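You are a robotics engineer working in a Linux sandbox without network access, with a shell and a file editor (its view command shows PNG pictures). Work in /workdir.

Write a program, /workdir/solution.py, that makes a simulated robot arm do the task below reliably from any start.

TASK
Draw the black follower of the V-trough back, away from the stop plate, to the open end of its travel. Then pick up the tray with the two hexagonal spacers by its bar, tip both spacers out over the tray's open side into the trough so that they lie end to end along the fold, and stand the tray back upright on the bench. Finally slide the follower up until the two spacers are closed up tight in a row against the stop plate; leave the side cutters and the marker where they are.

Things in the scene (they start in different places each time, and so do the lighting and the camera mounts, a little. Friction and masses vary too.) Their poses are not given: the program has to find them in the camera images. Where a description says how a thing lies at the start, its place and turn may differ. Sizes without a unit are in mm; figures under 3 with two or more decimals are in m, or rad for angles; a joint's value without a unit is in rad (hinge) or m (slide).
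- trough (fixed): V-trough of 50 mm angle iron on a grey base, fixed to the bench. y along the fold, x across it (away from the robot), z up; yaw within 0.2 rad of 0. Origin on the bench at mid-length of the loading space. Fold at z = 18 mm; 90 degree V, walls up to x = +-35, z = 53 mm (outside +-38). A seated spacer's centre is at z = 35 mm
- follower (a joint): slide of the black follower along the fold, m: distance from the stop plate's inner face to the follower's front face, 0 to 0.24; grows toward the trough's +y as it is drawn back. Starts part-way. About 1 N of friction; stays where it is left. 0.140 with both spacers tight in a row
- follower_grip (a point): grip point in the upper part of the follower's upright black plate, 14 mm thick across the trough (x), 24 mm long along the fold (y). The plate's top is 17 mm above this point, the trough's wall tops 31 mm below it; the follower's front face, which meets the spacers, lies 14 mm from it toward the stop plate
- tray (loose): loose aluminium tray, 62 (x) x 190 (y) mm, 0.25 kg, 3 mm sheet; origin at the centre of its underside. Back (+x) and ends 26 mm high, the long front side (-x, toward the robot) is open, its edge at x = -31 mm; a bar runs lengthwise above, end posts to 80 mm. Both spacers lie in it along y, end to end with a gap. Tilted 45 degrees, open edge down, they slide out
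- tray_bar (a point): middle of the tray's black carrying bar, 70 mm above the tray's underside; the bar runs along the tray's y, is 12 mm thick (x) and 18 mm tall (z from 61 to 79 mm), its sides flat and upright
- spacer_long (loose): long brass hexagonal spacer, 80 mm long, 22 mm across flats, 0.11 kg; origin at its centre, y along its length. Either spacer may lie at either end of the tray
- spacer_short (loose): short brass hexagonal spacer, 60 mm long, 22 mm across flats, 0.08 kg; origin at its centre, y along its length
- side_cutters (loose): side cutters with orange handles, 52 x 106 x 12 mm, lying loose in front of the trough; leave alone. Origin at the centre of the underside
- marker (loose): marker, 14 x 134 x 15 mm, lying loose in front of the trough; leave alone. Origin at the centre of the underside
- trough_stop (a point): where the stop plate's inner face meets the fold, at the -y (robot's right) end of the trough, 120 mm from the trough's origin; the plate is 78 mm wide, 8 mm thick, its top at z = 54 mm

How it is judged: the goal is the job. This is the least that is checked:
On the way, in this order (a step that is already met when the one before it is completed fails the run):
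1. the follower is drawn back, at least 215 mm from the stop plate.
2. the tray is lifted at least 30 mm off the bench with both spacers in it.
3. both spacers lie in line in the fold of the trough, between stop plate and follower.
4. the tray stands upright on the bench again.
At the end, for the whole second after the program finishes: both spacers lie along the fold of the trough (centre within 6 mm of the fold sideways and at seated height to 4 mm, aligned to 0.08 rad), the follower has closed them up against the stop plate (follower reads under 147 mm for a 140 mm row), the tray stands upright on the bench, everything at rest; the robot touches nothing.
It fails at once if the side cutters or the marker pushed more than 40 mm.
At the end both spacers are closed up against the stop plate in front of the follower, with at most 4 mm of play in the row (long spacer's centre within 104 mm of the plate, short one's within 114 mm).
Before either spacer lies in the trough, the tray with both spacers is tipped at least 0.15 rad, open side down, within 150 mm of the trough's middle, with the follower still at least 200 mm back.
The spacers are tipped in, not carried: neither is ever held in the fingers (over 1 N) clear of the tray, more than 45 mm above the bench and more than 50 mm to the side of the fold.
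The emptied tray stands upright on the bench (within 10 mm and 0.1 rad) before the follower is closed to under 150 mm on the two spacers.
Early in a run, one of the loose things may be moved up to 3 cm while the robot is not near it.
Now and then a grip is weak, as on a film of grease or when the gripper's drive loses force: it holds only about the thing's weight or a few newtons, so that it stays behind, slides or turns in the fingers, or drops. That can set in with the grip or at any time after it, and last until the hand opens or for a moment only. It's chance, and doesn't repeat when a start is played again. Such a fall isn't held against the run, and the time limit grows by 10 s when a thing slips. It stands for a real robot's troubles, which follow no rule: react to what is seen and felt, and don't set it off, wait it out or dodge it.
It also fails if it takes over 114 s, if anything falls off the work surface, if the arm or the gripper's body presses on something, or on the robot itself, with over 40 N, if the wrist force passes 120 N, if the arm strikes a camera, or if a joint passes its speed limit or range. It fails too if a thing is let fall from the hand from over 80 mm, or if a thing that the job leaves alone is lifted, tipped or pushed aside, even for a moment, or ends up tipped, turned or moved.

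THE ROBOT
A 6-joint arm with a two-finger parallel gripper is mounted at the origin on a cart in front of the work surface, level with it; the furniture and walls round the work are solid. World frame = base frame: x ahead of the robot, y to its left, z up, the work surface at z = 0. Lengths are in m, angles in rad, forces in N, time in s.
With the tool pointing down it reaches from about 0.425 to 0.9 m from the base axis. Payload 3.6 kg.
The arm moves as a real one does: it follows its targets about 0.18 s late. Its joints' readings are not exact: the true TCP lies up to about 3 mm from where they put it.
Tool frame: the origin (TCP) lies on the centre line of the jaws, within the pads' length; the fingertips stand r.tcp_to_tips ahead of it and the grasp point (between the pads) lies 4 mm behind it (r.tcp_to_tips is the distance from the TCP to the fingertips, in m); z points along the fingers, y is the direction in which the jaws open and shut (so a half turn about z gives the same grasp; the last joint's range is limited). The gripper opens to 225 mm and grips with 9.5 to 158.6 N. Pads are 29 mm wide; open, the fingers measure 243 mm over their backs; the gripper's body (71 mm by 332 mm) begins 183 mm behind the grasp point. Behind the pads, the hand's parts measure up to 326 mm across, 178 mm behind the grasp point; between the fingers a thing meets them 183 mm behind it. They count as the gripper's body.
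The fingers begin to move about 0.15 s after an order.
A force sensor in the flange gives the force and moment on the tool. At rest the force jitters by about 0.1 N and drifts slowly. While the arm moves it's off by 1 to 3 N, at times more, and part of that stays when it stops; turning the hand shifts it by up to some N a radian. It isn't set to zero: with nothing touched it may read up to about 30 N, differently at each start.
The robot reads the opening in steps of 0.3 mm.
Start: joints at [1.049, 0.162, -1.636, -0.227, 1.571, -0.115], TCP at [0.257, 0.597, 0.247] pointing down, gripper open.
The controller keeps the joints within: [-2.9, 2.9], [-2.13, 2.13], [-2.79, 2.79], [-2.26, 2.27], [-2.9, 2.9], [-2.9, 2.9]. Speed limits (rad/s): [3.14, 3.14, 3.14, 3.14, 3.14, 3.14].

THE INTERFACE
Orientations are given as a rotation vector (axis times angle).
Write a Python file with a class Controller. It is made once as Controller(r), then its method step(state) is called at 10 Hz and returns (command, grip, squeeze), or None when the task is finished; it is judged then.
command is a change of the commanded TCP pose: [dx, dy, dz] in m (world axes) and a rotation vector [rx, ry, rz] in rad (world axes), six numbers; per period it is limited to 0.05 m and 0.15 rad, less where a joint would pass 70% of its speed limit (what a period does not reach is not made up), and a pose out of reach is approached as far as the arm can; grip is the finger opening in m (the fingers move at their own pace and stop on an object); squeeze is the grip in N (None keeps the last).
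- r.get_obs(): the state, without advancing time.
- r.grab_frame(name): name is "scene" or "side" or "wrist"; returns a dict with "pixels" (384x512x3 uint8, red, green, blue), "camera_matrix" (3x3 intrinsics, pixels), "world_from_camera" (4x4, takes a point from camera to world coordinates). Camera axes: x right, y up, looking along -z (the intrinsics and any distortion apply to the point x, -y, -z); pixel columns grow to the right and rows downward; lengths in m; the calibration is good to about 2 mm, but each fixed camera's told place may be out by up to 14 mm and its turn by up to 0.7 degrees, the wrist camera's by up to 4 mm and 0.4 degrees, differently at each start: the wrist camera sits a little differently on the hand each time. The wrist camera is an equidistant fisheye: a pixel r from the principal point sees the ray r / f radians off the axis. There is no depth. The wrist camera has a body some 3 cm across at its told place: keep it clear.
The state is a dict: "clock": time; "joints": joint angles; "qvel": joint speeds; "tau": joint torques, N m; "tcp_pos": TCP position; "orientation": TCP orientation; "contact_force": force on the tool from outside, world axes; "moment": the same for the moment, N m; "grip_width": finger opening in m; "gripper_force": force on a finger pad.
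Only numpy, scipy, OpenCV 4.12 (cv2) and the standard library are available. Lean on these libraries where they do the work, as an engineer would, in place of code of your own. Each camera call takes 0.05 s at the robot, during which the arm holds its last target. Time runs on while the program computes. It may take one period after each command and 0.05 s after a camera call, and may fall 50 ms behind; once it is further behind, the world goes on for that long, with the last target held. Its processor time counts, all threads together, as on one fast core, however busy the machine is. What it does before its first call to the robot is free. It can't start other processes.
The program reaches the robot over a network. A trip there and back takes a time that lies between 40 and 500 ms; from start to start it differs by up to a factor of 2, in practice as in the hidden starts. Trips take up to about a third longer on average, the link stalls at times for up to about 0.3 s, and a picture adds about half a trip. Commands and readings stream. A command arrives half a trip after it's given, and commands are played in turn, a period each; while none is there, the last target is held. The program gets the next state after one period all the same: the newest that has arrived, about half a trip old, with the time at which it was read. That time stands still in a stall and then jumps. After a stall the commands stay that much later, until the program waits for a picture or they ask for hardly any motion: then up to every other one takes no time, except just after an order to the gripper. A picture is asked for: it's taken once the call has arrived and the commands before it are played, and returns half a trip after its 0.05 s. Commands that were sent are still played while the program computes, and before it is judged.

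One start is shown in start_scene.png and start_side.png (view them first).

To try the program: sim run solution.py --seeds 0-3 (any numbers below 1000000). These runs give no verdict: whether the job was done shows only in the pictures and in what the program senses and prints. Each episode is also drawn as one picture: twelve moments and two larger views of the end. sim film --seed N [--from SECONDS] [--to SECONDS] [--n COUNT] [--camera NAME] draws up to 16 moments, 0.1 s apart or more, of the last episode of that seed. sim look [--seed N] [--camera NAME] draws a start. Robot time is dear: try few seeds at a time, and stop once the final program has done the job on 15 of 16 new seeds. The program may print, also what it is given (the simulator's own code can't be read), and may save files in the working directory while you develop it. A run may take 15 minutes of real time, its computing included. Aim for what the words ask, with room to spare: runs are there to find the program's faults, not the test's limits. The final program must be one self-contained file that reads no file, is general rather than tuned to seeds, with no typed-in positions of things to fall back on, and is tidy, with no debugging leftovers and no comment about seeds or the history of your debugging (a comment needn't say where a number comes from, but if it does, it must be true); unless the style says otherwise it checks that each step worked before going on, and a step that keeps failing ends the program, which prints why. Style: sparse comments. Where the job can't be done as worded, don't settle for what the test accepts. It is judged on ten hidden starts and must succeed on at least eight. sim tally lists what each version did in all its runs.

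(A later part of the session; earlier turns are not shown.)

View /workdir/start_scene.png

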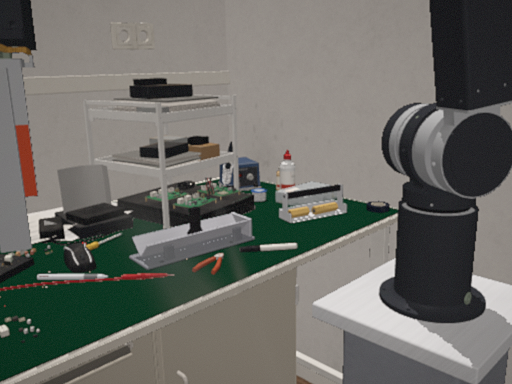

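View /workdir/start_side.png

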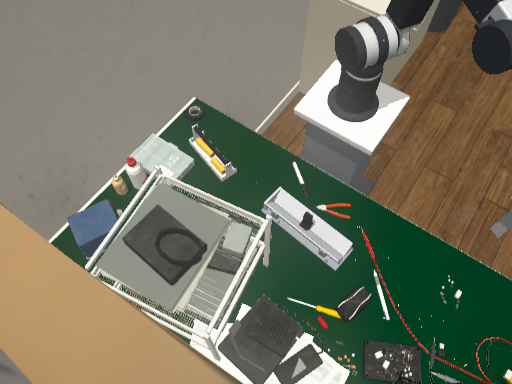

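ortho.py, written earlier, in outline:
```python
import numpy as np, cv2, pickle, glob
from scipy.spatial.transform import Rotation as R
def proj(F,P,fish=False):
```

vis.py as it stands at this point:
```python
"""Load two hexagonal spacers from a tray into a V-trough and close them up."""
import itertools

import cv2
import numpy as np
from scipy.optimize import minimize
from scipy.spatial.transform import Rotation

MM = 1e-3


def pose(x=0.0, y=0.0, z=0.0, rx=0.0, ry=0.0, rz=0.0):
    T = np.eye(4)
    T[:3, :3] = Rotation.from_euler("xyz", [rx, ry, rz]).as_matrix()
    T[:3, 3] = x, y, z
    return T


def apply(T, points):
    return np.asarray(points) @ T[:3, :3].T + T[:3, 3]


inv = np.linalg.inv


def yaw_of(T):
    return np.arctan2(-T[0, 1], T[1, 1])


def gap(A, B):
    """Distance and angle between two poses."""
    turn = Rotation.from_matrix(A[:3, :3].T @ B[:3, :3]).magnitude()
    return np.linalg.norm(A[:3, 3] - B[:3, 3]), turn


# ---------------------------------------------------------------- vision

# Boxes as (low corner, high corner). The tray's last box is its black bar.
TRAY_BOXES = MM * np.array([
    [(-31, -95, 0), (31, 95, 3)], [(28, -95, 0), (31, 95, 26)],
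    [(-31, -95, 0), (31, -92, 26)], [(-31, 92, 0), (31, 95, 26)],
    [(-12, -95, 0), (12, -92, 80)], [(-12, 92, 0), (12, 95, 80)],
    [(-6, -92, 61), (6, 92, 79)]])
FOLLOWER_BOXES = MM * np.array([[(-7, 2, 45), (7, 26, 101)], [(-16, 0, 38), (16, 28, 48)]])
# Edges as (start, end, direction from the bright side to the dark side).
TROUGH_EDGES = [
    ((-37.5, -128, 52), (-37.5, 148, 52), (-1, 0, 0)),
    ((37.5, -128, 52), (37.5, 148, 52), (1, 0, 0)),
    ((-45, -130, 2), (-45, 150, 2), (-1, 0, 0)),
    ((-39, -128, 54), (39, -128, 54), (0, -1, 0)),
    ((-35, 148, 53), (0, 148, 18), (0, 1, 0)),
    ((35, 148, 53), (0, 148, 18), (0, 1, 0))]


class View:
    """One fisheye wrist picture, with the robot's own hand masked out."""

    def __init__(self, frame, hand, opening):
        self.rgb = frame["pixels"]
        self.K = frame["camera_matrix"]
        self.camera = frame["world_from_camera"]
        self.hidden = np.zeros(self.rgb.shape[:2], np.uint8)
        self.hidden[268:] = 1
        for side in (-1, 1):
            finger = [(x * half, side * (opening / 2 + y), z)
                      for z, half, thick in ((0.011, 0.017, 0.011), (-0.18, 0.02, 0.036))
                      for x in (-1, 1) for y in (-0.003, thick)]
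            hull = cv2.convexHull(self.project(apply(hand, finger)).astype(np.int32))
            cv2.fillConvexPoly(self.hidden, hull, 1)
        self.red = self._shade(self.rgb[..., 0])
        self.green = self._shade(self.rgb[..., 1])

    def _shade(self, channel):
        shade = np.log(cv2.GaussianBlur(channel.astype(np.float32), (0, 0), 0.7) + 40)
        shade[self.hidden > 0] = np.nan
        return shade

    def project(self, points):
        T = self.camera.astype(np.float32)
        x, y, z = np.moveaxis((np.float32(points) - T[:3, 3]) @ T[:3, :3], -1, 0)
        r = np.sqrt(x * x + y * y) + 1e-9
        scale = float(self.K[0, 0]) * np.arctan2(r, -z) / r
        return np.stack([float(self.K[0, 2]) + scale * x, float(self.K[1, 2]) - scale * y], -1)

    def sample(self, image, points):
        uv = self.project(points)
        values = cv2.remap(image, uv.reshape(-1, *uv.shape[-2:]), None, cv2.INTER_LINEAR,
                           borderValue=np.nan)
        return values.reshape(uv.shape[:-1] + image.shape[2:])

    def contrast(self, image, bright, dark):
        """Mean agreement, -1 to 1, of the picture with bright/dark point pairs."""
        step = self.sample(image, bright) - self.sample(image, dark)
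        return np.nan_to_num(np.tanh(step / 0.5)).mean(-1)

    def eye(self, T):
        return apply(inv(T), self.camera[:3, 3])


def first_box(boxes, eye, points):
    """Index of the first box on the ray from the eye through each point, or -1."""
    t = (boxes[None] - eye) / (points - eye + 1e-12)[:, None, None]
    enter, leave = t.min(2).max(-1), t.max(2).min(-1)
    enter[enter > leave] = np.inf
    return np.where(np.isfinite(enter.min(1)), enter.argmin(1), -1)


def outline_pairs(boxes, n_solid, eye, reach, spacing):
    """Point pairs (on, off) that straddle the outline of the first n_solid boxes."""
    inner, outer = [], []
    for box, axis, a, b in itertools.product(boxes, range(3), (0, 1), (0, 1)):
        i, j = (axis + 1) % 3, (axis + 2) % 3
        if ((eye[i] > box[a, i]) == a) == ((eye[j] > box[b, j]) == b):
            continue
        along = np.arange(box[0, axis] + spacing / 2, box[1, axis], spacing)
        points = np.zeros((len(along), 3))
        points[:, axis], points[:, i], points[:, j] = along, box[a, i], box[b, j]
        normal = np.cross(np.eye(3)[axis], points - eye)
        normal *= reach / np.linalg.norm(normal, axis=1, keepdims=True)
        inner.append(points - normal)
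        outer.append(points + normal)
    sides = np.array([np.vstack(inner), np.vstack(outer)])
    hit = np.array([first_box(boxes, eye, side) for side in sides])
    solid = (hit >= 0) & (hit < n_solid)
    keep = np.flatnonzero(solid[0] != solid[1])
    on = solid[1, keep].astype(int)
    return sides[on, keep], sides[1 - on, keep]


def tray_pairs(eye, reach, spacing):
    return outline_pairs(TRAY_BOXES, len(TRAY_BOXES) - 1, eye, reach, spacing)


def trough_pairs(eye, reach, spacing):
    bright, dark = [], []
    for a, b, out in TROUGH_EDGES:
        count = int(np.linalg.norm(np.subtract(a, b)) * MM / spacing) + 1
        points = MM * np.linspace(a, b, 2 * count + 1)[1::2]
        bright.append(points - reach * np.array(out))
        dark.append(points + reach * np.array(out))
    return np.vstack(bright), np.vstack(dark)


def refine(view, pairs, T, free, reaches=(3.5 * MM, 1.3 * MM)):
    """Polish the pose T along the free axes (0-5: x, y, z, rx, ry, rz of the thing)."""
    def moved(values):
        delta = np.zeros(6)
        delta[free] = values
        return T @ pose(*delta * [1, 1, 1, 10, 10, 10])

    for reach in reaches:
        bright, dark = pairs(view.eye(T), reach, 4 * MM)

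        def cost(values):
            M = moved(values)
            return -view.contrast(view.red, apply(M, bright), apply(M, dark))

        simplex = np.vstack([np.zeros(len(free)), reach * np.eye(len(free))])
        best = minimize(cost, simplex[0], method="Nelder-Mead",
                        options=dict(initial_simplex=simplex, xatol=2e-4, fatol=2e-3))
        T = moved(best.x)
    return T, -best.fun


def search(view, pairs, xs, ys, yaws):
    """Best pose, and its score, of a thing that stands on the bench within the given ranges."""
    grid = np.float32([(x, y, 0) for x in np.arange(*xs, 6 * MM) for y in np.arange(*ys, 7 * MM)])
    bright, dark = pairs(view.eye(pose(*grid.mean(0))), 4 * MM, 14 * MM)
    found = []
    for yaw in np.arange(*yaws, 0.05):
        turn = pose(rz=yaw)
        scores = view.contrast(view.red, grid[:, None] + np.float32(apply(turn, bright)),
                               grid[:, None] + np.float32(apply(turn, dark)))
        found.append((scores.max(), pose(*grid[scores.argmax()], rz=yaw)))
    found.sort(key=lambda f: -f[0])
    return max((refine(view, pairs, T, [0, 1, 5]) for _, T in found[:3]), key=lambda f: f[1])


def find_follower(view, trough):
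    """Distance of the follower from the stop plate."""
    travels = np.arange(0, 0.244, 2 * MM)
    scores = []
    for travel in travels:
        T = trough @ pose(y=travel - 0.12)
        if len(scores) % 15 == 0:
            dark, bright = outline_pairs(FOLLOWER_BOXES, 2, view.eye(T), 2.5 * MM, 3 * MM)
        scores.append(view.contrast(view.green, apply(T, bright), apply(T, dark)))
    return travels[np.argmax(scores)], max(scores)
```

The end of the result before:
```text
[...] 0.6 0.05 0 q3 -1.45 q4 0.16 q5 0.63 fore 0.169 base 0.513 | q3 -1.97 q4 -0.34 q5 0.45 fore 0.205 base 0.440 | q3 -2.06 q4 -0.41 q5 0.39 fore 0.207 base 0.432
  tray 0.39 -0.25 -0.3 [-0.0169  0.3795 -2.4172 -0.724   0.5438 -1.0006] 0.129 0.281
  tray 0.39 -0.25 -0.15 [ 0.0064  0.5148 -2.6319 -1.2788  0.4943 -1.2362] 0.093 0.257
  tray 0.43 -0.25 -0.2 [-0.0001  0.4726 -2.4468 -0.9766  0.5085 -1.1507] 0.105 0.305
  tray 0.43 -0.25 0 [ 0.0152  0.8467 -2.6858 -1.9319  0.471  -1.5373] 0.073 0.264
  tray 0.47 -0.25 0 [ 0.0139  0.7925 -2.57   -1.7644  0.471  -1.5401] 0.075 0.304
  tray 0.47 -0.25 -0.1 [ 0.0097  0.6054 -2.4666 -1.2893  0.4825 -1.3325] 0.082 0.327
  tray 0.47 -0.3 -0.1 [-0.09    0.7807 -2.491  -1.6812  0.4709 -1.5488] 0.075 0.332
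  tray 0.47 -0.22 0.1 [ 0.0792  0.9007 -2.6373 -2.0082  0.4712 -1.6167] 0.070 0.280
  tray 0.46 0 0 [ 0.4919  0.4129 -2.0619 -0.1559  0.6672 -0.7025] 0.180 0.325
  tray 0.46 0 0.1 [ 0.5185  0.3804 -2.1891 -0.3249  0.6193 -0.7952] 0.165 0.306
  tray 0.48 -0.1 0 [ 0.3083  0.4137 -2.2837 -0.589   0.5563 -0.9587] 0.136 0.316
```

```bash
cd /workdir; python3 - <<'E'
s=open('vis.py').read()
s=s.replace('''    return max((refine(view, pairs, T, [0, 1, 5]) for _, T in found[:3]), key=lambda f: f[1])
''','''    T, _ = max((refine(view, pairs, T, [0, 1, 5]) for _, T in found[:3]), key=lambda f: f[1])
    # The long sides dominate the score, so the ends get a scan of their own.
    bright, dark = pairs(view.eye(T), 2.5 * MM, 4 * MM)
    slid = [T @ pose(y=y) for y in np.arange(-0.05, 0.05, 2 * MM)]
    T = max(slid, key=lambda M: view.contrast(view.red, apply(M, bright), apply(M, dark)))
    return refine(view, pairs, T, [0, 1, 5], reaches=(1.3 * MM,))
''')
open('vis.py','w').write(s)
E
python3 t3.py
cat > ctl.py <<'E'


def brass_mask(view):
    hsv = cv2.cvtColor(view.rgb, cv2.COLOR_RGB2HSV)
    return cv2.inRange(hsv, (14, 70, 70), (34, 255, 255)) & ~(255 * view.hidden)


def brass_length(view, T, half_width, half_length, z):
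    """Length of brass seen along the y axis of T."""
    ys = np.arange(-half_length, half_length, MM)
    xs = np.arange(-half_width, half_width, MM)
    points = np.array([[(x, y, z) for x in xs] for y in ys])
    brass = view.sample(brass_mask(view).astype(np.float32), apply(T, points)) > 127
    return MM * np.count_nonzero(brass.sum(1) >= 3)


def is_free(view, tray, spot):
    """Whether the tray, now at `tray`, would find bare bench at `spot`."""
    points = apply(spot, [(x, y, 0) for x in np.linspace(-0.04, 0.04, 11)
                          for y in np.linspace(-0.104, 0.104, 27)])
    r, g, b = view.sample(view.rgb.astype(np.float32), points).T
    bench = g > np.maximum(r, b) + 5
    padded = TRAY_BOXES + [[-4 * MM], [4 * MM]]
    own = first_box(padded, view.eye(tray), apply(inv(tray), points)) >= 0
    return np.count_nonzero(~bench & ~own) <= 2


# ---------------------------------------------------------------- arm and grasps

SHOULDER, UPPER_ARM, FOREARM, SIDE_OFFSET, WRIST, TOOL = 0.2799, 0.4294, 0.3445, 0.0748, 0.2409, 0.3798
HAND_BODY = np.array([(-0.036, -0.166, -0.30), (0.036, 0.166, -0.182)])


def arm_for(hand):
    """Joint angles for a hand pose, and the distance from the forearm's axis to the hand's body."""
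    centre = hand[:3, 3] - TOOL * hand[:3, 2]
    q1 = np.arctan2(centre[1], centre[0]) - np.arcsin(SIDE_OFFSET / np.hypot(*centre[:2]))
    local = pose(rz=-q1) @ pose(z=-SHOULDER) @ hand
    axis = local[:3, 2]
    pitch, q5 = np.arctan2(-axis[2], axis[0]), np.arccos(-axis[1])
    end = (local[:3, 3] - TOOL * axis - WRIST * np.array([np.sin(pitch), 0, np.cos(pitch)])) * [1, 0, 1]
    bend = np.arccos(np.clip((end @ end - UPPER_ARM ** 2 - FOREARM ** 2) / (2 * UPPER_ARM * FOREARM), -1, 1))
    q2 = np.arctan2(end[0], end[2]) - np.arctan2(FOREARM * np.sin(bend), UPPER_ARM + FOREARM * np.cos(bend))
    flange = pose(rz=-q5) @ pose(ry=-pitch) @ local
    joints = np.array([q1, q2, -bend, pitch - q2 - bend, q5, -np.arctan2(flange[0, 0], flange[2, 0])])
    elbow = UPPER_ARM * np.array([np.sin(q2), 0, np.cos(q2)])
    forearm = apply(inv(local), np.linspace(elbow, end, 20))
    return joints, np.linalg.norm(forearm - np.clip(forearm, *HAND_BODY), axis=1).min()


def slack(hand):
    """Positive when the elbow, the wrist and the hand's body all have room to spare."""
    joints, clearance = arm_for(hand)
    return min(2.63 - abs(joints[2]), (2.05 - abs(joints[3])) / 3, 5 * (clearance - 0.085))


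def pointing_down(x, y, z, yaw=0.0, tilt=0.0):
    return pose(x, y, z, rz=yaw) @ pose(ry=-tilt) @ pose(rx=np.pi)


def bar_grasp(lean):
    """Hand pose in the tray's frame, jaws across the bar, leaning toward the tray's +y."""
    return pose(z=0.07, rx=-lean) @ pose(rz=np.pi / 2) @ pose(rx=np.pi) @ pose(z=0.012)


def follower_grasp(trough, travel):
    """Jaws along the fold, so that the pads push the follower rather than hold it by friction."""
    return trough @ pointing_down(0, travel - 0.106, 0.08, tilt=0.2)


def tipped(trough, skew, angle):
    """Tray pose with its open edge just above the fold."""
    height = np.interp(angle, [0, 0.25], [CARRY_HEIGHT, 0.056])
    return trough @ pose(rz=skew) @ pose(0.012, 0, height, ry=-angle) @ pose(x=0.031)


def raised(T, height):
    return pose(z=height) @ T


def blend(A, B, u):
    T = np.eye(4)
    turn = Rotation.from_matrix(B[:3, :3] @ A[:3, :3].T).as_rotvec()
    T[:3, :3] = Rotation.from_rotvec(u * turn).as_matrix() @ A[:3, :3]
    T[:3, 3] = A[:3, 3] + u * (B[:3, 3] - A[:3, 3])
    return T


# An upright hand would fold the elbow past its limit when the tray is tipped toward the robot.
LEAN = 1.05
TIP_ANGLE = 0.79
CARRY_HEIGHT = 0.066
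FULL_TRAVEL, ROW_LENGTH = 0.24, 0.14
BAR_WIDTH, FOLLOWER_WIDTH = 0.012, 0.024
TROUGH_VIEW = pointing_down(0.5, 0.06, 0.18, tilt=0.1)
TRAY_VIEW = pointing_down(0.45, -0.28, 0.2, yaw=np.pi / 2)


class Setback(Exception):
    """A step did not work, and may be tried again."""


class Controller:
    def __init__(self, r):
        self.robot = r
        self.state = None
        self.target = None
        self.opening, self.squeeze = 0.1, 20.0
        self.trough = None
        self.travel = None
        self.script = self.job()

    def step(self, state):
        self.state = state
        if self.target is None:
            self.target = self.hand()
        try:
            goal = next(self.script)
        except StopIteration:
            return None
        except Setback as why:
            print(f"Giving up: {why}")
            return None
        turn = Rotation.from_matrix(goal[:3, :3] @ self.target[:3, :3].T).as_rotvec()
        command = np.r_[goal[:3, 3] - self.target[:3, 3], turn]
        self.target = goal
        return command, self.opening, self.squeeze

    # ------------------------------------------------------------ primitives

    def hand(self):
        T = pose(*self.state["tcp_pos"])
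        T[:3, :3] = Rotation.from_rotvec(self.state["orientation"]).as_matrix()
        return T

    def wait(self, periods):
        for _ in range(periods):
            yield self.target

    def settle(self):
        for _ in range(25):
            distance, turn = gap(self.hand(), self.target)
            if distance < 2 * MM and turn < 0.006 and np.abs(self.state["qvel"]).max() < 0.02:
                return
            yield self.target

    def follow(self, path, speed=0.4, turn_rate=1.2):
        """Run smoothly along path(u), u from 0 to 1, within speed and joint-speed limits."""
        us = np.linspace(0, 1, 9)
        poses = [path(u) for u in us]
        joints = np.array([arm_for(T)[0] for T in poses])
        steps = np.array([gap(A, B) for A, B in zip(poses, poses[1:])])
        times = np.max([steps[:, 0] / speed, steps[:, 1] / turn_rate,
                        np.abs(np.diff(joints, axis=0)).max(1) / 1.5], axis=0) + 1e-6
        elapsed = np.r_[0, np.cumsum(times)]
        ramp = np.arange(int(np.ceil(elapsed[-1] / 0.1)) + 3)
        rate = np.minimum(np.minimum(ramp + 1, ramp[::-1] + 1), 4)
        for done in np.cumsum(rate) / rate.sum():
            yield path(np.interp(done * elapsed[-1], elapsed, us))

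    def move(self, goal, speed=0.4, turn_rate=1.2):
        start = self.target
        yield from self.follow(lambda u: blend(start, goal, u), speed, turn_rate)

    def set_jaws(self, opening, squeeze=None):
        """Work the fingers, and return their opening once they have stopped."""
        self.opening, self.squeeze = opening, squeeze or self.squeeze
        before = self.state["grip_width"]
        seen = []
        while len(seen) < 50:
            yield self.target
            clock, width = self.state["clock"], self.state["grip_width"]
            seen.append((clock, width))
            earlier = [w for t, w in seen if t < clock - 0.15]
            stopped = earlier and abs(earlier[-1] - width) < 0.5 * MM
            if abs(width - opening) < 4 * MM or (stopped and abs(width - before) > 3 * MM):
                break
        return self.state["grip_width"]

    def look(self):
        yield from self.wait(4)
        frame = self.robot.grab_frame("wrist")
        self.state = self.robot.get_obs()
        return View(frame, self.target, self.state["grip_width"])

    def feel(self, goal, speed, limit):
        """Move straight toward goal until resisted by `limit` N; return the hand's pose then, or None."""
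        yield from self.settle()
        readings = []
        for _ in range(3):
            yield self.target
            readings.append(self.state["contact_force"])
        start, rest = self.target, np.mean(readings, axis=0)
        way = goal[:3, 3] - start[:3, 3]
        periods = int(np.ceil(np.linalg.norm(way) / speed / 0.1))
        for i in range(1, periods + 9):
            yield blend(start, goal, min(i / periods, 1))
            if (rest - self.state["contact_force"]) @ way / np.linalg.norm(way) > limit:
                touch = self.hand()
                yield blend(start, goal, (touch[:3, 3] - start[:3, 3]) @ way / (way @ way))
                return self.target
        return None

    # ------------------------------------------------------------ the job

    def job(self):
        for action, tries in ((self.survey, 2), (self.draw_back, 3), (self.load, 4), (self.close_up, 3)):
            for left in reversed(range(tries)):
                try:
                    yield from action()
                    break
                except Setback as why:
                    print(f"{action.__name__} at {self.state['clock']:.0f} s: {why}")
                    if not left:
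                        raise
        print("Done: the spacers are closed up against the stop plate.")

    def survey(self):
        yield from self.move(TROUGH_VIEW)
        view = yield from self.look()
        self.trough, score = search(view, trough_pairs, (0.5, 0.72), (-0.08, 0.22), (-0.25, 0.26))
        if score < 0.3:
            raise Setback("the trough was not found")
        self.travel, score = find_follower(view, self.trough)
        self.opening = 0.07 if score > 0.75 else 0.2

    def grip_follower(self):
        grasp = follower_grasp(self.trough, self.travel)
        yield from self.move(raised(grasp, 0.05))
        yield from self.set_jaws(self.opening)
        yield from self.move(grasp, 0.15)
        yield from self.wait(2)
        width = yield from self.set_jaws(0.0, 10.0)
        if abs(width - FOLLOWER_WIDTH) > 4 * MM:
            yield from self.let_go(0.2)
            raise Setback("the fingers missed the follower")

    def let_go(self, opening=0.06):
        yield from self.set_jaws(opening)
        yield from self.move(raised(self.target, 0.06))

    def travel_at(self, hand):
        return apply(inv(self.trough), hand[:3, 3])[1] + 0.106

    def draw_back(self):
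        yield from self.grip_follower()
        yield from self.move(follower_grasp(self.trough, FULL_TRAVEL - 0.009), 0.15)
        touch = yield from self.feel(follower_grasp(self.trough, FULL_TRAVEL + 0.012), 0.008, 4.0)
        self.travel = self.travel_at(self.target)
        yield from self.let_go()
        if touch is None:
            raise Setback("the end of the follower's travel was not felt")
        self.trough = self.trough @ pose(y=self.travel - FULL_TRAVEL)
        self.travel = FULL_TRAVEL

    def find_tray(self):
        self.opening = 0.12
        yield from self.move(TRAY_VIEW)
        view = yield from self.look()
        tray, score = search(view, tray_pairs, (0.34, 0.55), (-0.35, -0.15), (-0.5, 0.51))
        if score < 0.5:
            raise Setback("no upright tray was found")
        return view, tray

    def grip_bar(self):
        width = yield from self.set_jaws(0.0, 60.0)
        if abs(width - BAR_WIDTH) > 3 * MM:
            yield from self.let_go()
            raise Setback("the fingers missed the bar")

    def handy_spot(self, view, tray):
        """Nearest free place where the leaning hand can take the tray."""
        x, y = tray[:2, 3]
        shifts = sorted(itertools.product((0, 0.02, -0.02, 0.04, 0.06), (0, 0.02, -0.02, 0.04),
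                                          np.arange(-0.4, -0.1, 0.05)),
                        key=lambda s: np.hypot(*s[:2]) + 0.1 * abs(s[2] - yaw_of(tray)))
        for dx, dy, yaw in shifts:
            spot = pose(x + dx, y + dy, rz=yaw)
            if slack(spot @ bar_grasp(LEAN)) > 0.04 and is_free(view, tray, spot):
                return spot
        raise Setback("there is no free place to take the tray from")

    def load(self):
        view, tray = yield from self.find_tray()
        self.opening = 0.05
        upright, leaning = bar_grasp(0), bar_grasp(LEAN)
        if slack(tray @ leaning) < 0:
            spot = self.handy_spot(view, tray)
            yield from self.move(raised(tray, 0.045) @ upright)
            yield from self.move(tray @ upright, 0.15)
            yield from self.wait(2)
            yield from self.grip_bar()
            for waypoint in (raised(tray, 0.02), raised(spot, 0.02), spot):
                yield from self.move(waypoint @ upright, 0.1, 0.7)
            yield from self.wait(2)
            yield from self.set_jaws(0.05)
            tray = spot
            yield from self.follow(lambda u: tray @ bar_grasp(u * LEAN))
        else:
            yield from self.move(raised(tray, 0.045) @ leaning)
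            yield from self.move(tray @ leaning, 0.15)
        view = yield from self.look()
        yield from self.grip_bar()
        yield from self.move(raised(tray, 0.035) @ leaning, 0.1)
        view = yield from self.look()
        skews = np.arange(0, -0.16, -0.03)
        skew = next((s for s in skews if slack(tipped(self.trough, s, TIP_ANGLE) @ leaning) > 0), skews[-1])
        level = tipped(self.trough, skew, 0)
        lane = level @ pose(x=min(0.5 - level[0, 3], -0.1))
        yield from self.move(raised(tray, CARRY_HEIGHT) @ leaning, 0.15)
        yield from self.move(lane @ leaning, 0.25)
        view = yield from self.look()
        yield from self.move(level @ leaning, 0.2)
        yield from self.follow(lambda u: tipped(self.trough, skew, u * TIP_ANGLE) @ leaning, 0.1, 0.35)
        view = yield from self.look()
        yield from self.follow(lambda u: tipped(self.trough, skew, (1 - u) * TIP_ANGLE) @ leaning, 0.2, 0.8)
        yield from self.move(lane @ leaning, 0.25)
        yield from self.move(raised(tray, CARRY_HEIGHT) @ leaning, 0.25)
        yield from self.move(raised(tray, 0.008) @ leaning, 0.15)
        view = yield from self.look()
        yield from self.feel(raised(tray, -0.006) @ leaning, 0.01, 4.0)
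        yield from self.let_go()
        view, tray = yield from self.find_tray()

    def close_up(self):
        self.opening = 0.1
        yield from self.move(TROUGH_VIEW)
        view = yield from self.look()
        self.opening = 0.07
        yield from self.grip_follower()
        yield from self.move(follower_grasp(self.trough, ROW_LENGTH + 0.008), 0.04)
        touch = yield from self.feel(follower_grasp(self.trough, ROW_LENGTH - 0.01), 0.008, 6.0)
        self.travel = self.travel_at(self.target)
        print(touch is None, self.travel)
        yield from self.let_go()
        yield from self.move(TROUGH_VIEW)
        view = yield from self.look()
E
cat > hook.py <<'E'


import pickle, time, sys
_C = Controller
class _R:
    def __init__(s, r, c): s.r=r; s.c=c
    def get_obs(s): return s.r.get_obs()
    def grab_frame(s, n):
        F=s.r.grab_frame(n); s.c.fr.append((s.c.state['clock'],F,s.c.target.copy(),s.c.state['grip_width'],s.c.where())); return F
class Controller(_C):
    def __init__(s, r):
        super().__init__(_R(r,s)); s.log=[]; s.fr=[]
    def where(s):
        g=s.script; o=[]
        while g is not None and g.gi_frame is not None:
            o.append(g.gi_code.co_name); g=g.gi_yieldfrom
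        return '/'.join(o[1:])
    def dump(s):
        pickle.dump((s.log,s.fr,s.trough),open("d/r_%.4f_%.4f.pkl"%((s.trough[0,3],s.trough[1,3]) if 0 else (s.log[0][0]['contact_force'][0],s.log[0][0]['contact_force'][1])),"wb"))
    def step(s, st):
        try: out=super().step(st)
        except Exception:
            s.dump(); raise
        s.log.append((st,s.target.copy(),s.opening,s.where()))
        if out is None or st['clock']>112 and len(s.log)%20==0:
            s.dump(); print("r_%.4f"%s.log[0][0]['contact_force'][0], s.trough[:2,3].round(3), round(yaw_of(s.trough),2))
        return out
E
cat vis.py ctl.py hook.py > dev.py; sim run dev.py --seeds 0
```

```text
trough [0.5853 0.1095] -0.076 0.78 fol 0.052000000000000005 0.91 0.4 0.03 | tray [ 0.43   -0.2453] -0.263 0.93 0.6
trough [0.6439 0.0147] -0.153 0.69 fol 0.15 0.43 0.29 0.03 | tray [ 0.4327 -0.2921] 0.217 0.74 0.56
trough [0.6405 0.0801] -0.181 0.71 fol 0.112 0.89 0.31 0.03 | tray [ 0.4622 -0.2962] 0.007 0.7 0.57
trough [0.5665 0.0302] -0.156 0.66 fol 0.096 0.94 0.27 0.04 | tray [ 0.4736 -0.2583] -0.013 0.93 0.59
trough [0.6349 0.1177] 0.121 0.79 fol 0.116 0.81 0.29 0.03 | tray [ 0.4613 -0.2392] -0.219 0.94 0.53
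trough [ 0.6627 -0.0101] 0.121 0.49 fol 0.098 0.4 0.29 0.03 | tray [ 0.4739 -0.2558] -0.209 0.85 0.54
trough [0.6417 0.0634] 0.154 0.61 fol 0.1 0.6 0.28 0.03 | tray [ 0.4239 -0.2321] -0.042 0.84 0.56
trough [ 0.5816 -0.0169] -0.127 0.71 fol 0.092 0.94 0.33 0.02 | tray [ 0.3907 -0.2243] 0.036 0.93 0.51
seed 0: stopped at 29.20 s: the arm or the gripper's body pressed on something with over 40 N (gripper body/arm wrist3 on mesh_rack_c1) (29.2 s, 0.91 s of it while the program computed)
  peaks (forces smoothed over 0.04 s; joint_speed as a share of its limit): {'wrist_N': 44.88, 'joint_speed': 0.47}
seed 0 drawn, picture: /workdir/pics/film_14_0.png
1 run
```

```bash
cd /workdir; ls d; sim film --seed 0 --from 26 --to 29.2 --n 6 --camera side
```

View /workdir/pics/film_14_0.png

```text
p0_17962122.pkl
p0_17962895.pkl
p0_17963069.pkl
p0_17964554.pkl
p1_18098708.pkl
p2_18833473.pkl
p2_18835168.pkl
p2_18836036.pkl
p2_18836214.pkl
p2_18844717.pkl
p2_18857945.pkl
p2_18866893.pkl
p2_18871011.pkl
picture: /workdir/pics/part_0_0.png
```

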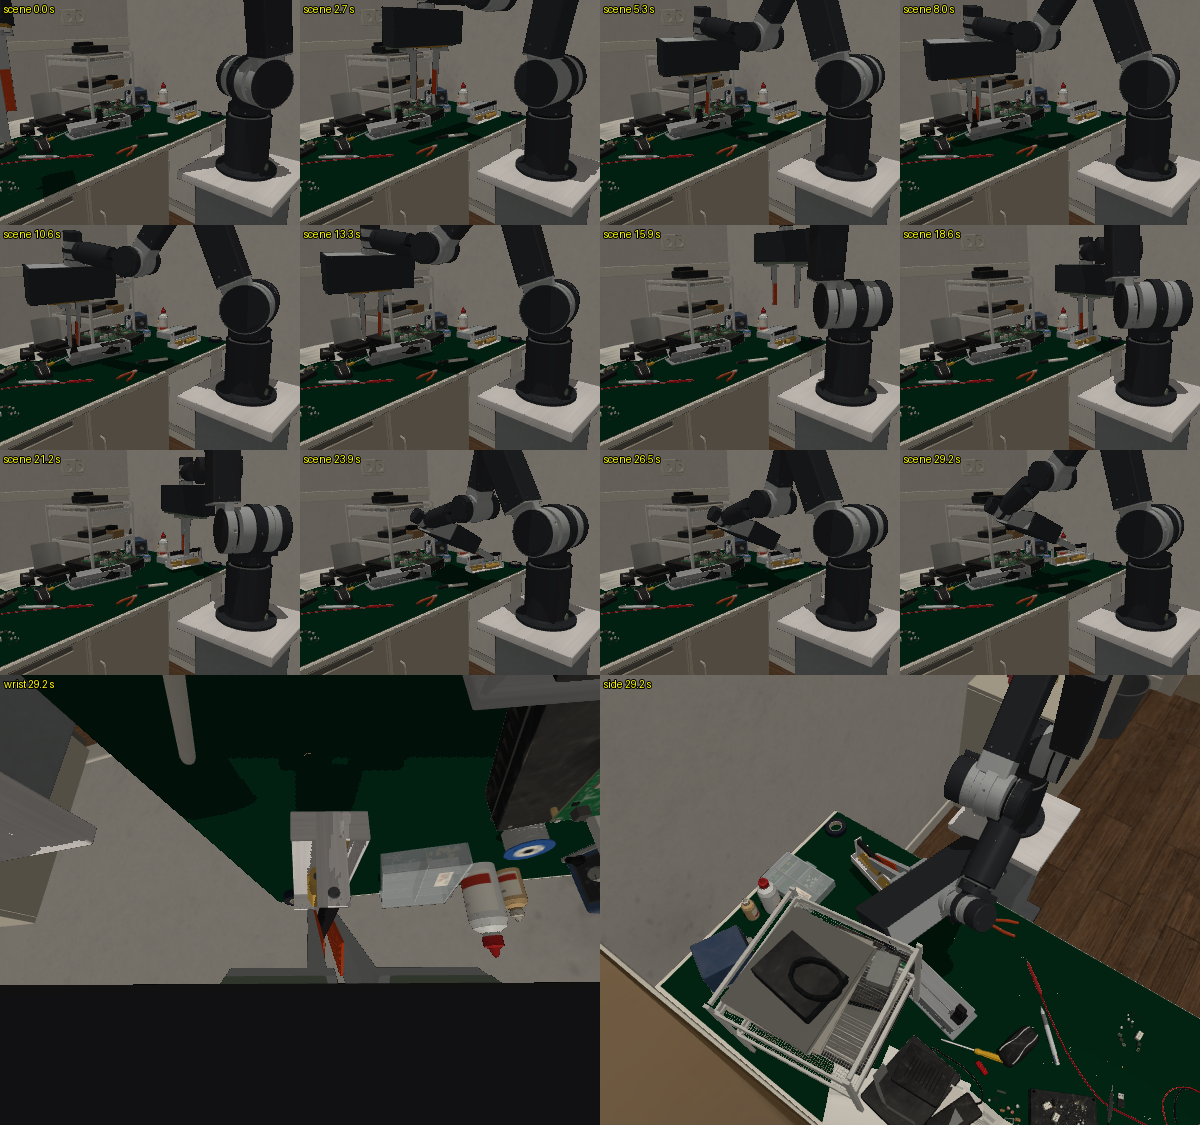

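```bash
cd /workdir; cat > t4.py <<'E'
from ortho import *
log,fr=pickle.load(open(glob.glob('d/p1*')[0],'rb'))
def big(F,x,y,w,h,S):
    im=cv2.resize(F['pixels'][y:y+h,x:x+w,::-1],None,fx=S,fy=S,interpolation=cv2.INTER_CUBIC)
    return im
cv2.imwrite('o.png',np.vstack([big(fr[4][1]['wrist'],0,0,480,170,4),big(fr[3][1]['wrist'],32,0,480,140,4)]))
cv2.imwrite('o2.png',np.hstack([big(fr[7][1]['wrist'],300,90,212,200,4),big(fr[8][1]['wrist'],270,90,242,200,4)]))
cv2.imwrite('o3.png',np.hstack([big(fr[0][1]['scene'],80,50,200,200,4),big(fr[0][1]['side'],80,150,220,200,4)]))
E
python3 t4.py
```

View /workdir/o.png

View /workdir/o2.png

View /workdir/o3.png

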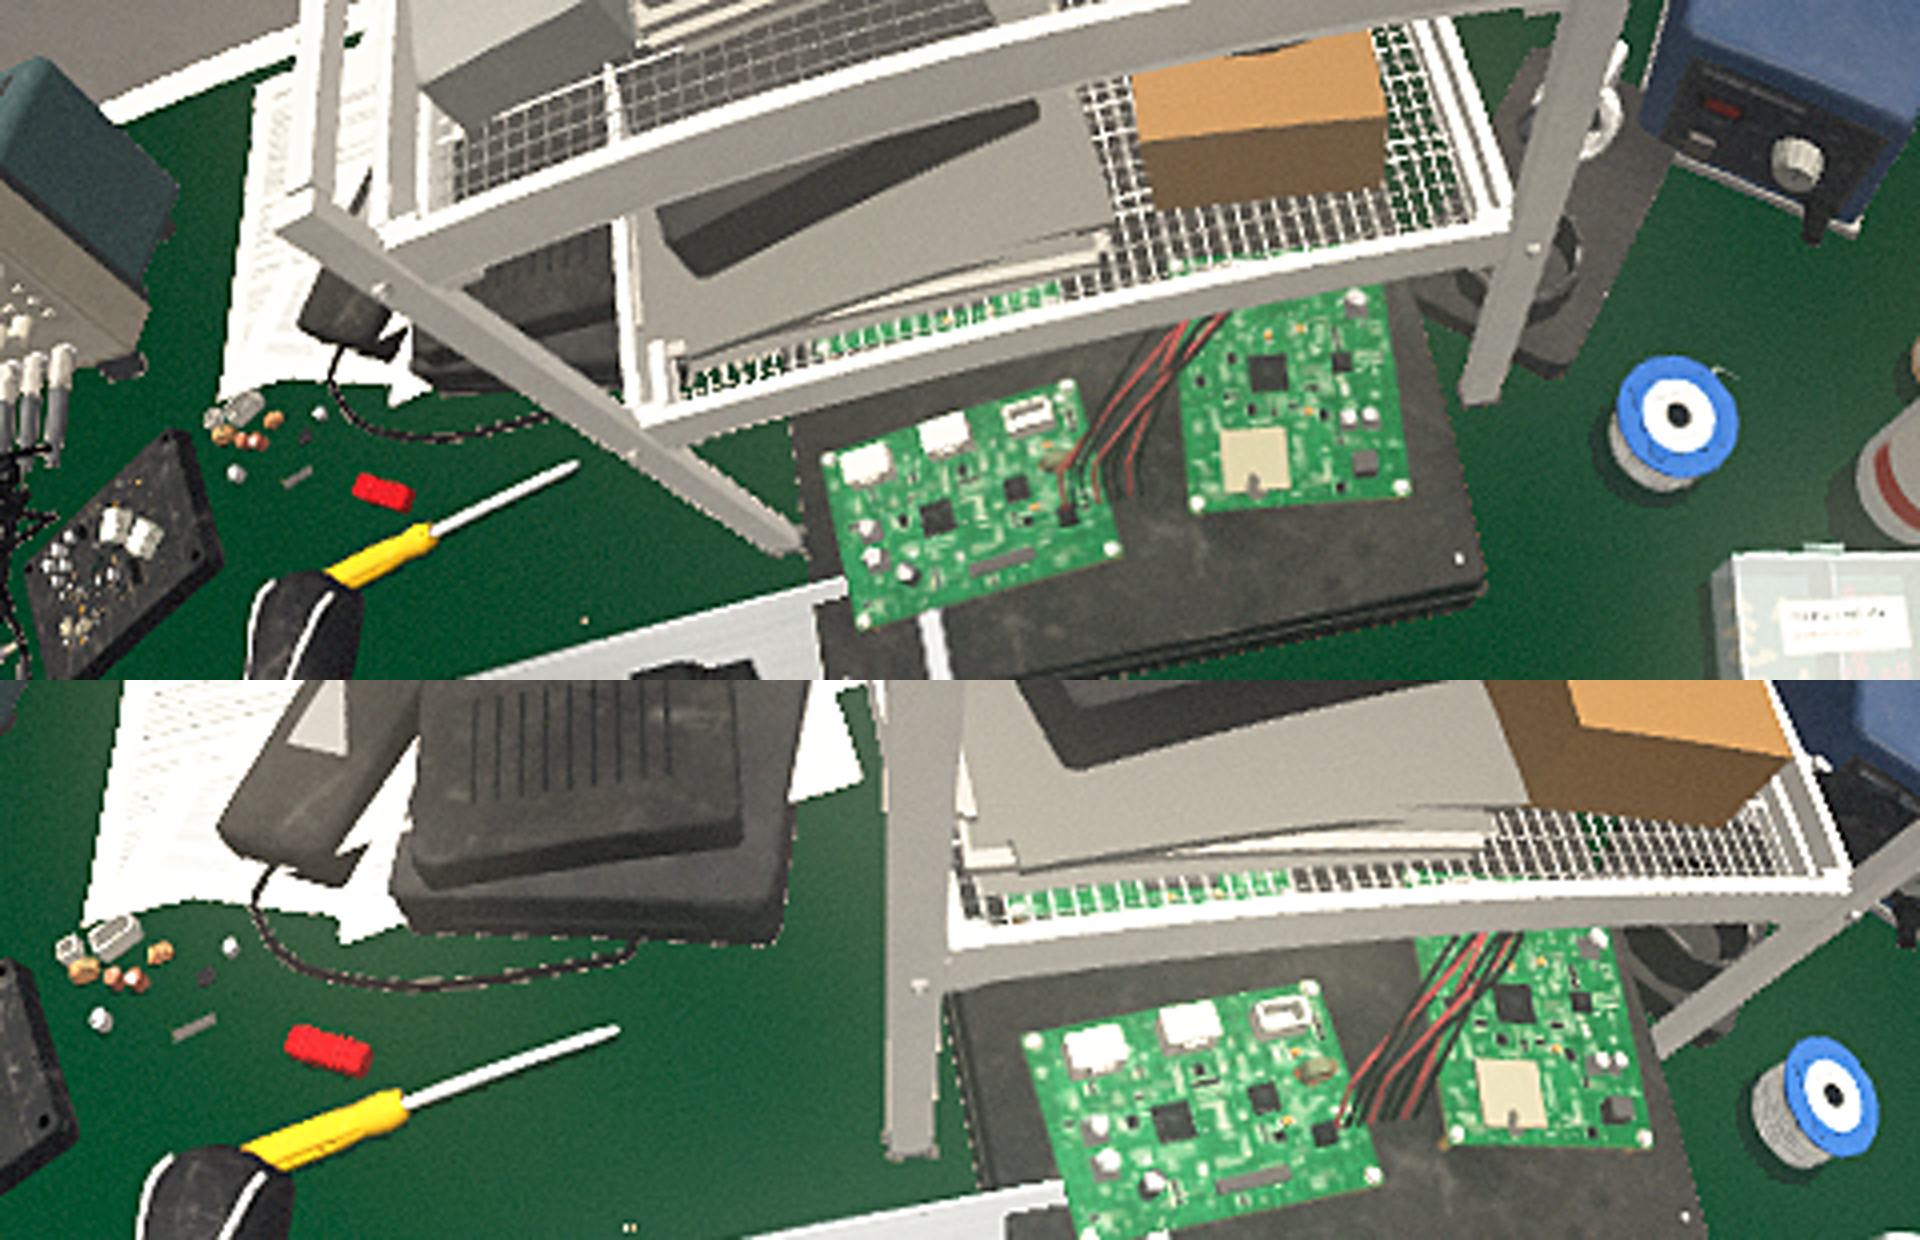

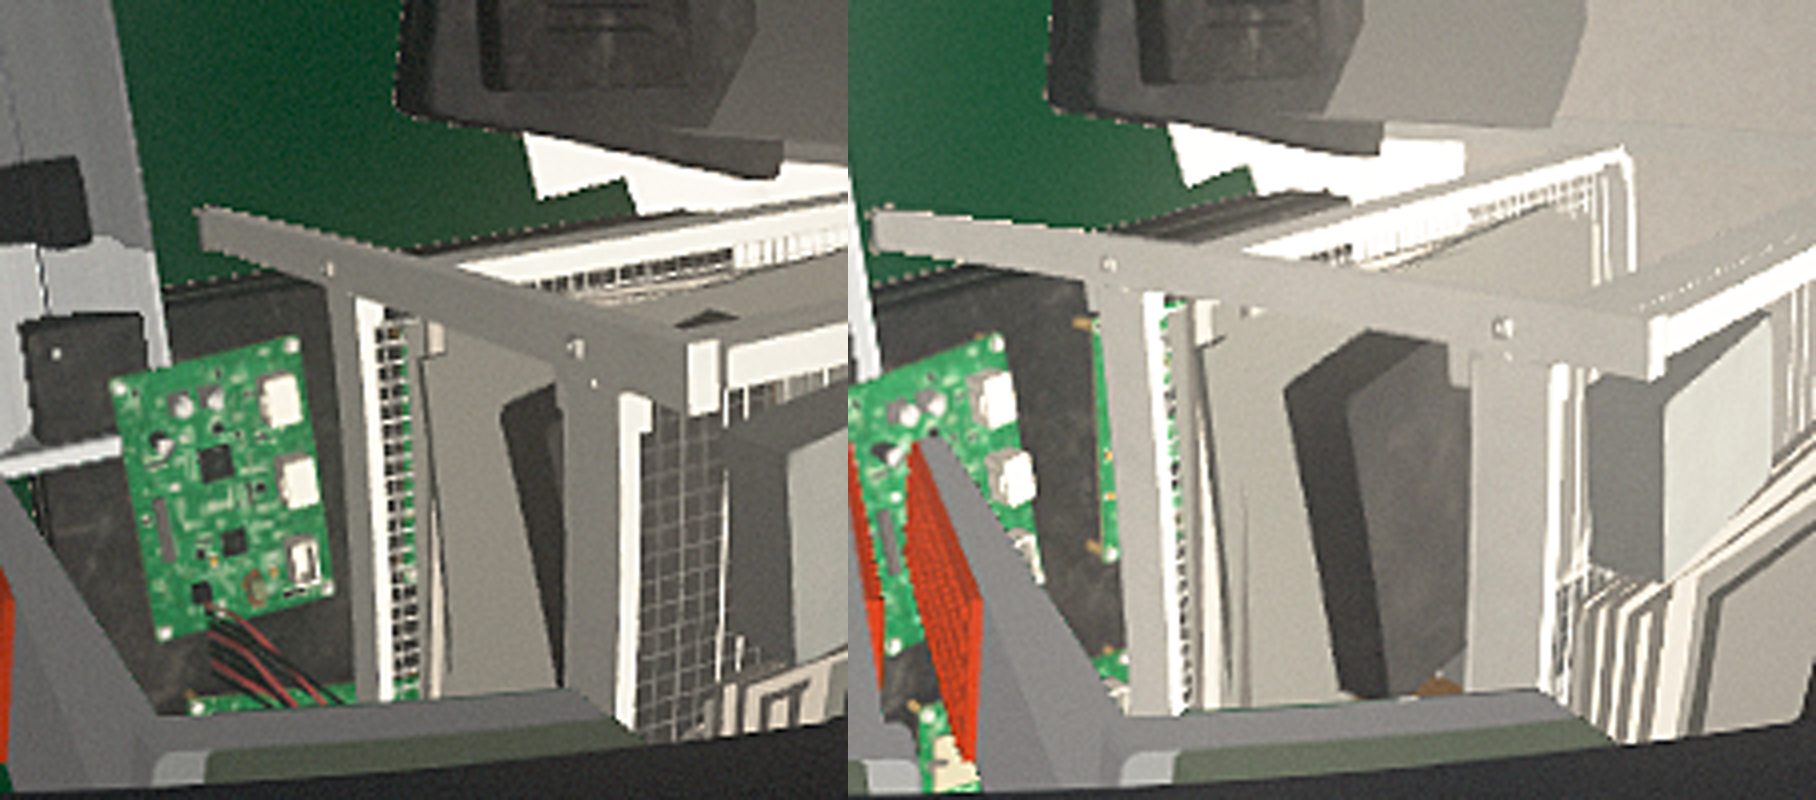

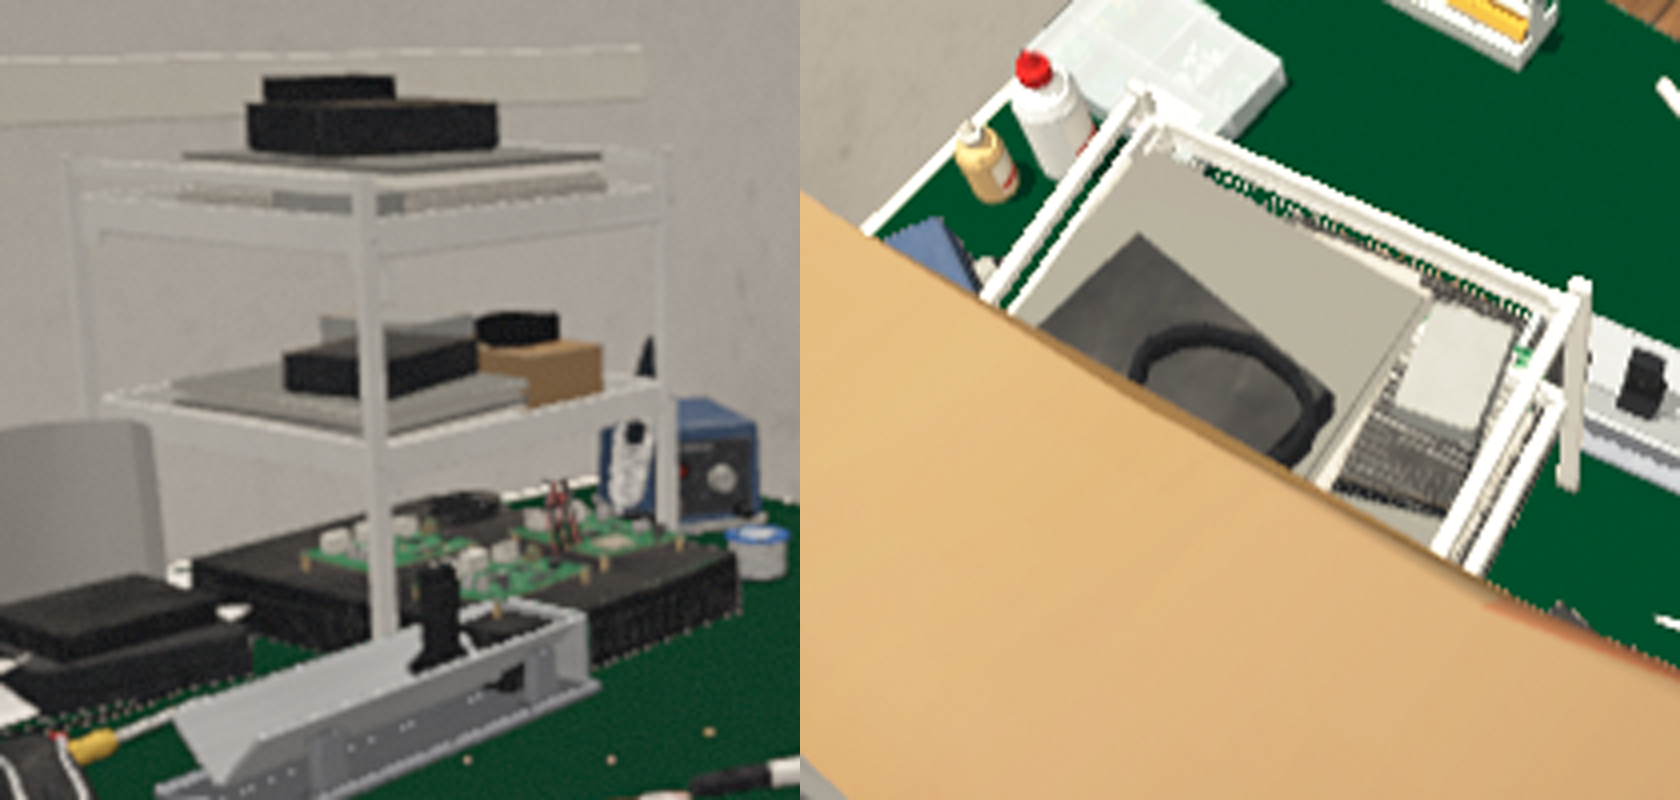

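```bash
cd /workdir; cat > t5.py <<'E'
from ortho import *
np.set_printoptions(precision=4,suppress=True)
log,fr=pickle.load(open(glob.glob('d/p1*')[0],'rb'))
off={4:(0,0),3:(32,0),7:(300,90),8:(270,90)}
def ray(i,u,v):
    F=fr[i][1]['wrist'];K=F['camera_matrix'];T=F['world_from_camera']
    x=(off[i][0]+(u+.5)/4-.5-K[0,2])/K[0,0];y=(off[i][1]+(v+.5)/4-.5-K[1,2])/K[0,0];r=np.hypot(x,y)
    return T[:3,3],T[:3,:3]@[np.sin(r)*x/r,-np.sin(r)*y/r,-np.cos(r)]
def tri(*o):
    A=0;b=0
    for k in o:
        c,d=ray(*k);M=np.eye(3)-np.outer(d,d);A=A+M;b=b+M@c
    return np.linalg.solve(A,b)
def atz(k,z): c,d=ray(*k);return c+d*(z-c[2])/d[2]
print('L low screw',tri((4,632,455),(3,920,305),(7,328,270),(8,260,263)))
print('L up screw',tri((4,380,290),(7,575,347),(8,652,327)))
print('R low screw',tri((4,1533,247),(3,1855,235)))
print('top FL',tri((4,278,230),(7,687,342),(8,800,318)))
print('foot L',atz((3,888,478),0),atz((3,935,478),0),'R',atz((4,1462,403),0),atz((4,1500,403),0))
p=tri((4,640,425),(3,950,272),(7,357,298),(8,297,292));print('mid shelf top FL',p,'back L',atz((8,777,147),p[2]))
print('mid shelf bottom FL',tri((4,685,447),(3,950,312),(7,328,290),(8,252,290)))
print('top shelf top',tri((4,385,245),(7,620,393),(8,704,365)))
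print('pcb corner',tri((4,863,622),(7,118,385)),tri((4,828,458),(3,1032,360),(7,292,345),(8,147,343)))
E
python3 t5.py
```

```text
L low screw [0.6741 0.0928 0.1554]
L up screw [0.6746 0.0923 0.2952]
R low screw [ 0.729  -0.1988  0.1494]
top FL [0.6778 0.0989 0.3299]
foot L [0.679  0.1045 0.    ] [0.6791 0.0878 0.    ] R [ 0.7302 -0.1917  0.    ] [ 0.73   -0.2079  0.    ]
mid shelf top FL [0.68   0.0855 0.1649] back L [0.9509 0.1345 0.1649]
mid shelf bottom FL [0.6818 0.0835 0.1381]
top shelf top [0.6809 0.085  0.3053]
pcb corner [0.6316 0.0394 0.0694] [0.6967 0.0554 0.0654]
```

```bash
cd /workdir; cat > pr.py <<'E'

RK=pose(0.675,0.103,rz=0.175)
class Controller(Controller):
    def job(s):
        s.opening=0.0
        yield from s.move(TROUGH_VIEW)
        def probe(name,A,B):
            yield from s.move(A,0.2)
            f0=None
            t=yield from s.feel(B,0.012,3.0)
            if t is None: print(name,'free to',apply(inv(RK),B[:3,3]).round(3))
            else:
                H=inv(RK)@t
                c=apply(H,[(x,y,0.008) for x in (-.0145,.0145) for y in (-.008,.008)])
                print(name,'TOUCH tcp',H[:3,3].round(4),'tip lo',c.min(0).round(4),'hi',c.max(0).round(4))
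            yield from s.move(A,0.2)
        P=lambda u,v,z,t=0.5:RK@pointing_down(u,v,z,tilt=t)
        yield from probe('leg',P(-.045,-.008,.09),P(.0,-.008,.09))
        yield from probe('under',P(-.045,-.1,.095),P(.0,-.1,.095))
        yield from probe('mid',P(-.045,-.1,.145),P(.0,-.1,.145))
        yield from probe('between',P(-.045,-.1,.21),P(.01,-.1,.21))
        yield from probe('topshelf',P(-.045,-.1,.285),P(.0,-.1,.285))
        yield from s.move(P(-.045,-.1,.38,.3))
        yield from probe('top',P(.005,-.1,.37,0.1),P(.005,-.1,.30,0.1))
        yield from probe('top corner',P(.005,-.005,.37,0.1),P(.005,-.005,.32,0.1))
        yield from s.move(P(.06,.06,.37,0))
        Q=lambda u,v,z:RK@pose(u,v,z,rx=-0.5)@pose(rz=np.pi/2)@pose(rx=np.pi)
        yield from probe('side top',Q(.08,.05,.285),Q(.08,0,.285))
        yield from probe('side between',Q(.08,.05,.21),Q(.08,-.01,.21))
        yield from s.move(RK@pose(-.12,.06,.25)@pose(rx=np.pi))
        yield from s.move(P(-.09,-.2,.15,.3))
        yield from probe('fixture',P(-.055,-.2,.07,.3),P(-.055,-.2,.025,.3))
E
cat vis.py ctl.py pr.py > dev2.py; sim run dev2.py --seeds 0
```

```text
seed 0: stopped at 3.44 s: the force at the wrist passed 120 N (3.44 s)
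  peaks (forces smoothed over 0.04 s; joint_speed as a share of its limit): {'wrist_N': 123.57, 'joint_speed': 0.44}
seed 0 drawn, picture: /workdir/pics/film_15_0.png
1 run
```

View /workdir/pics/film_15_0.png

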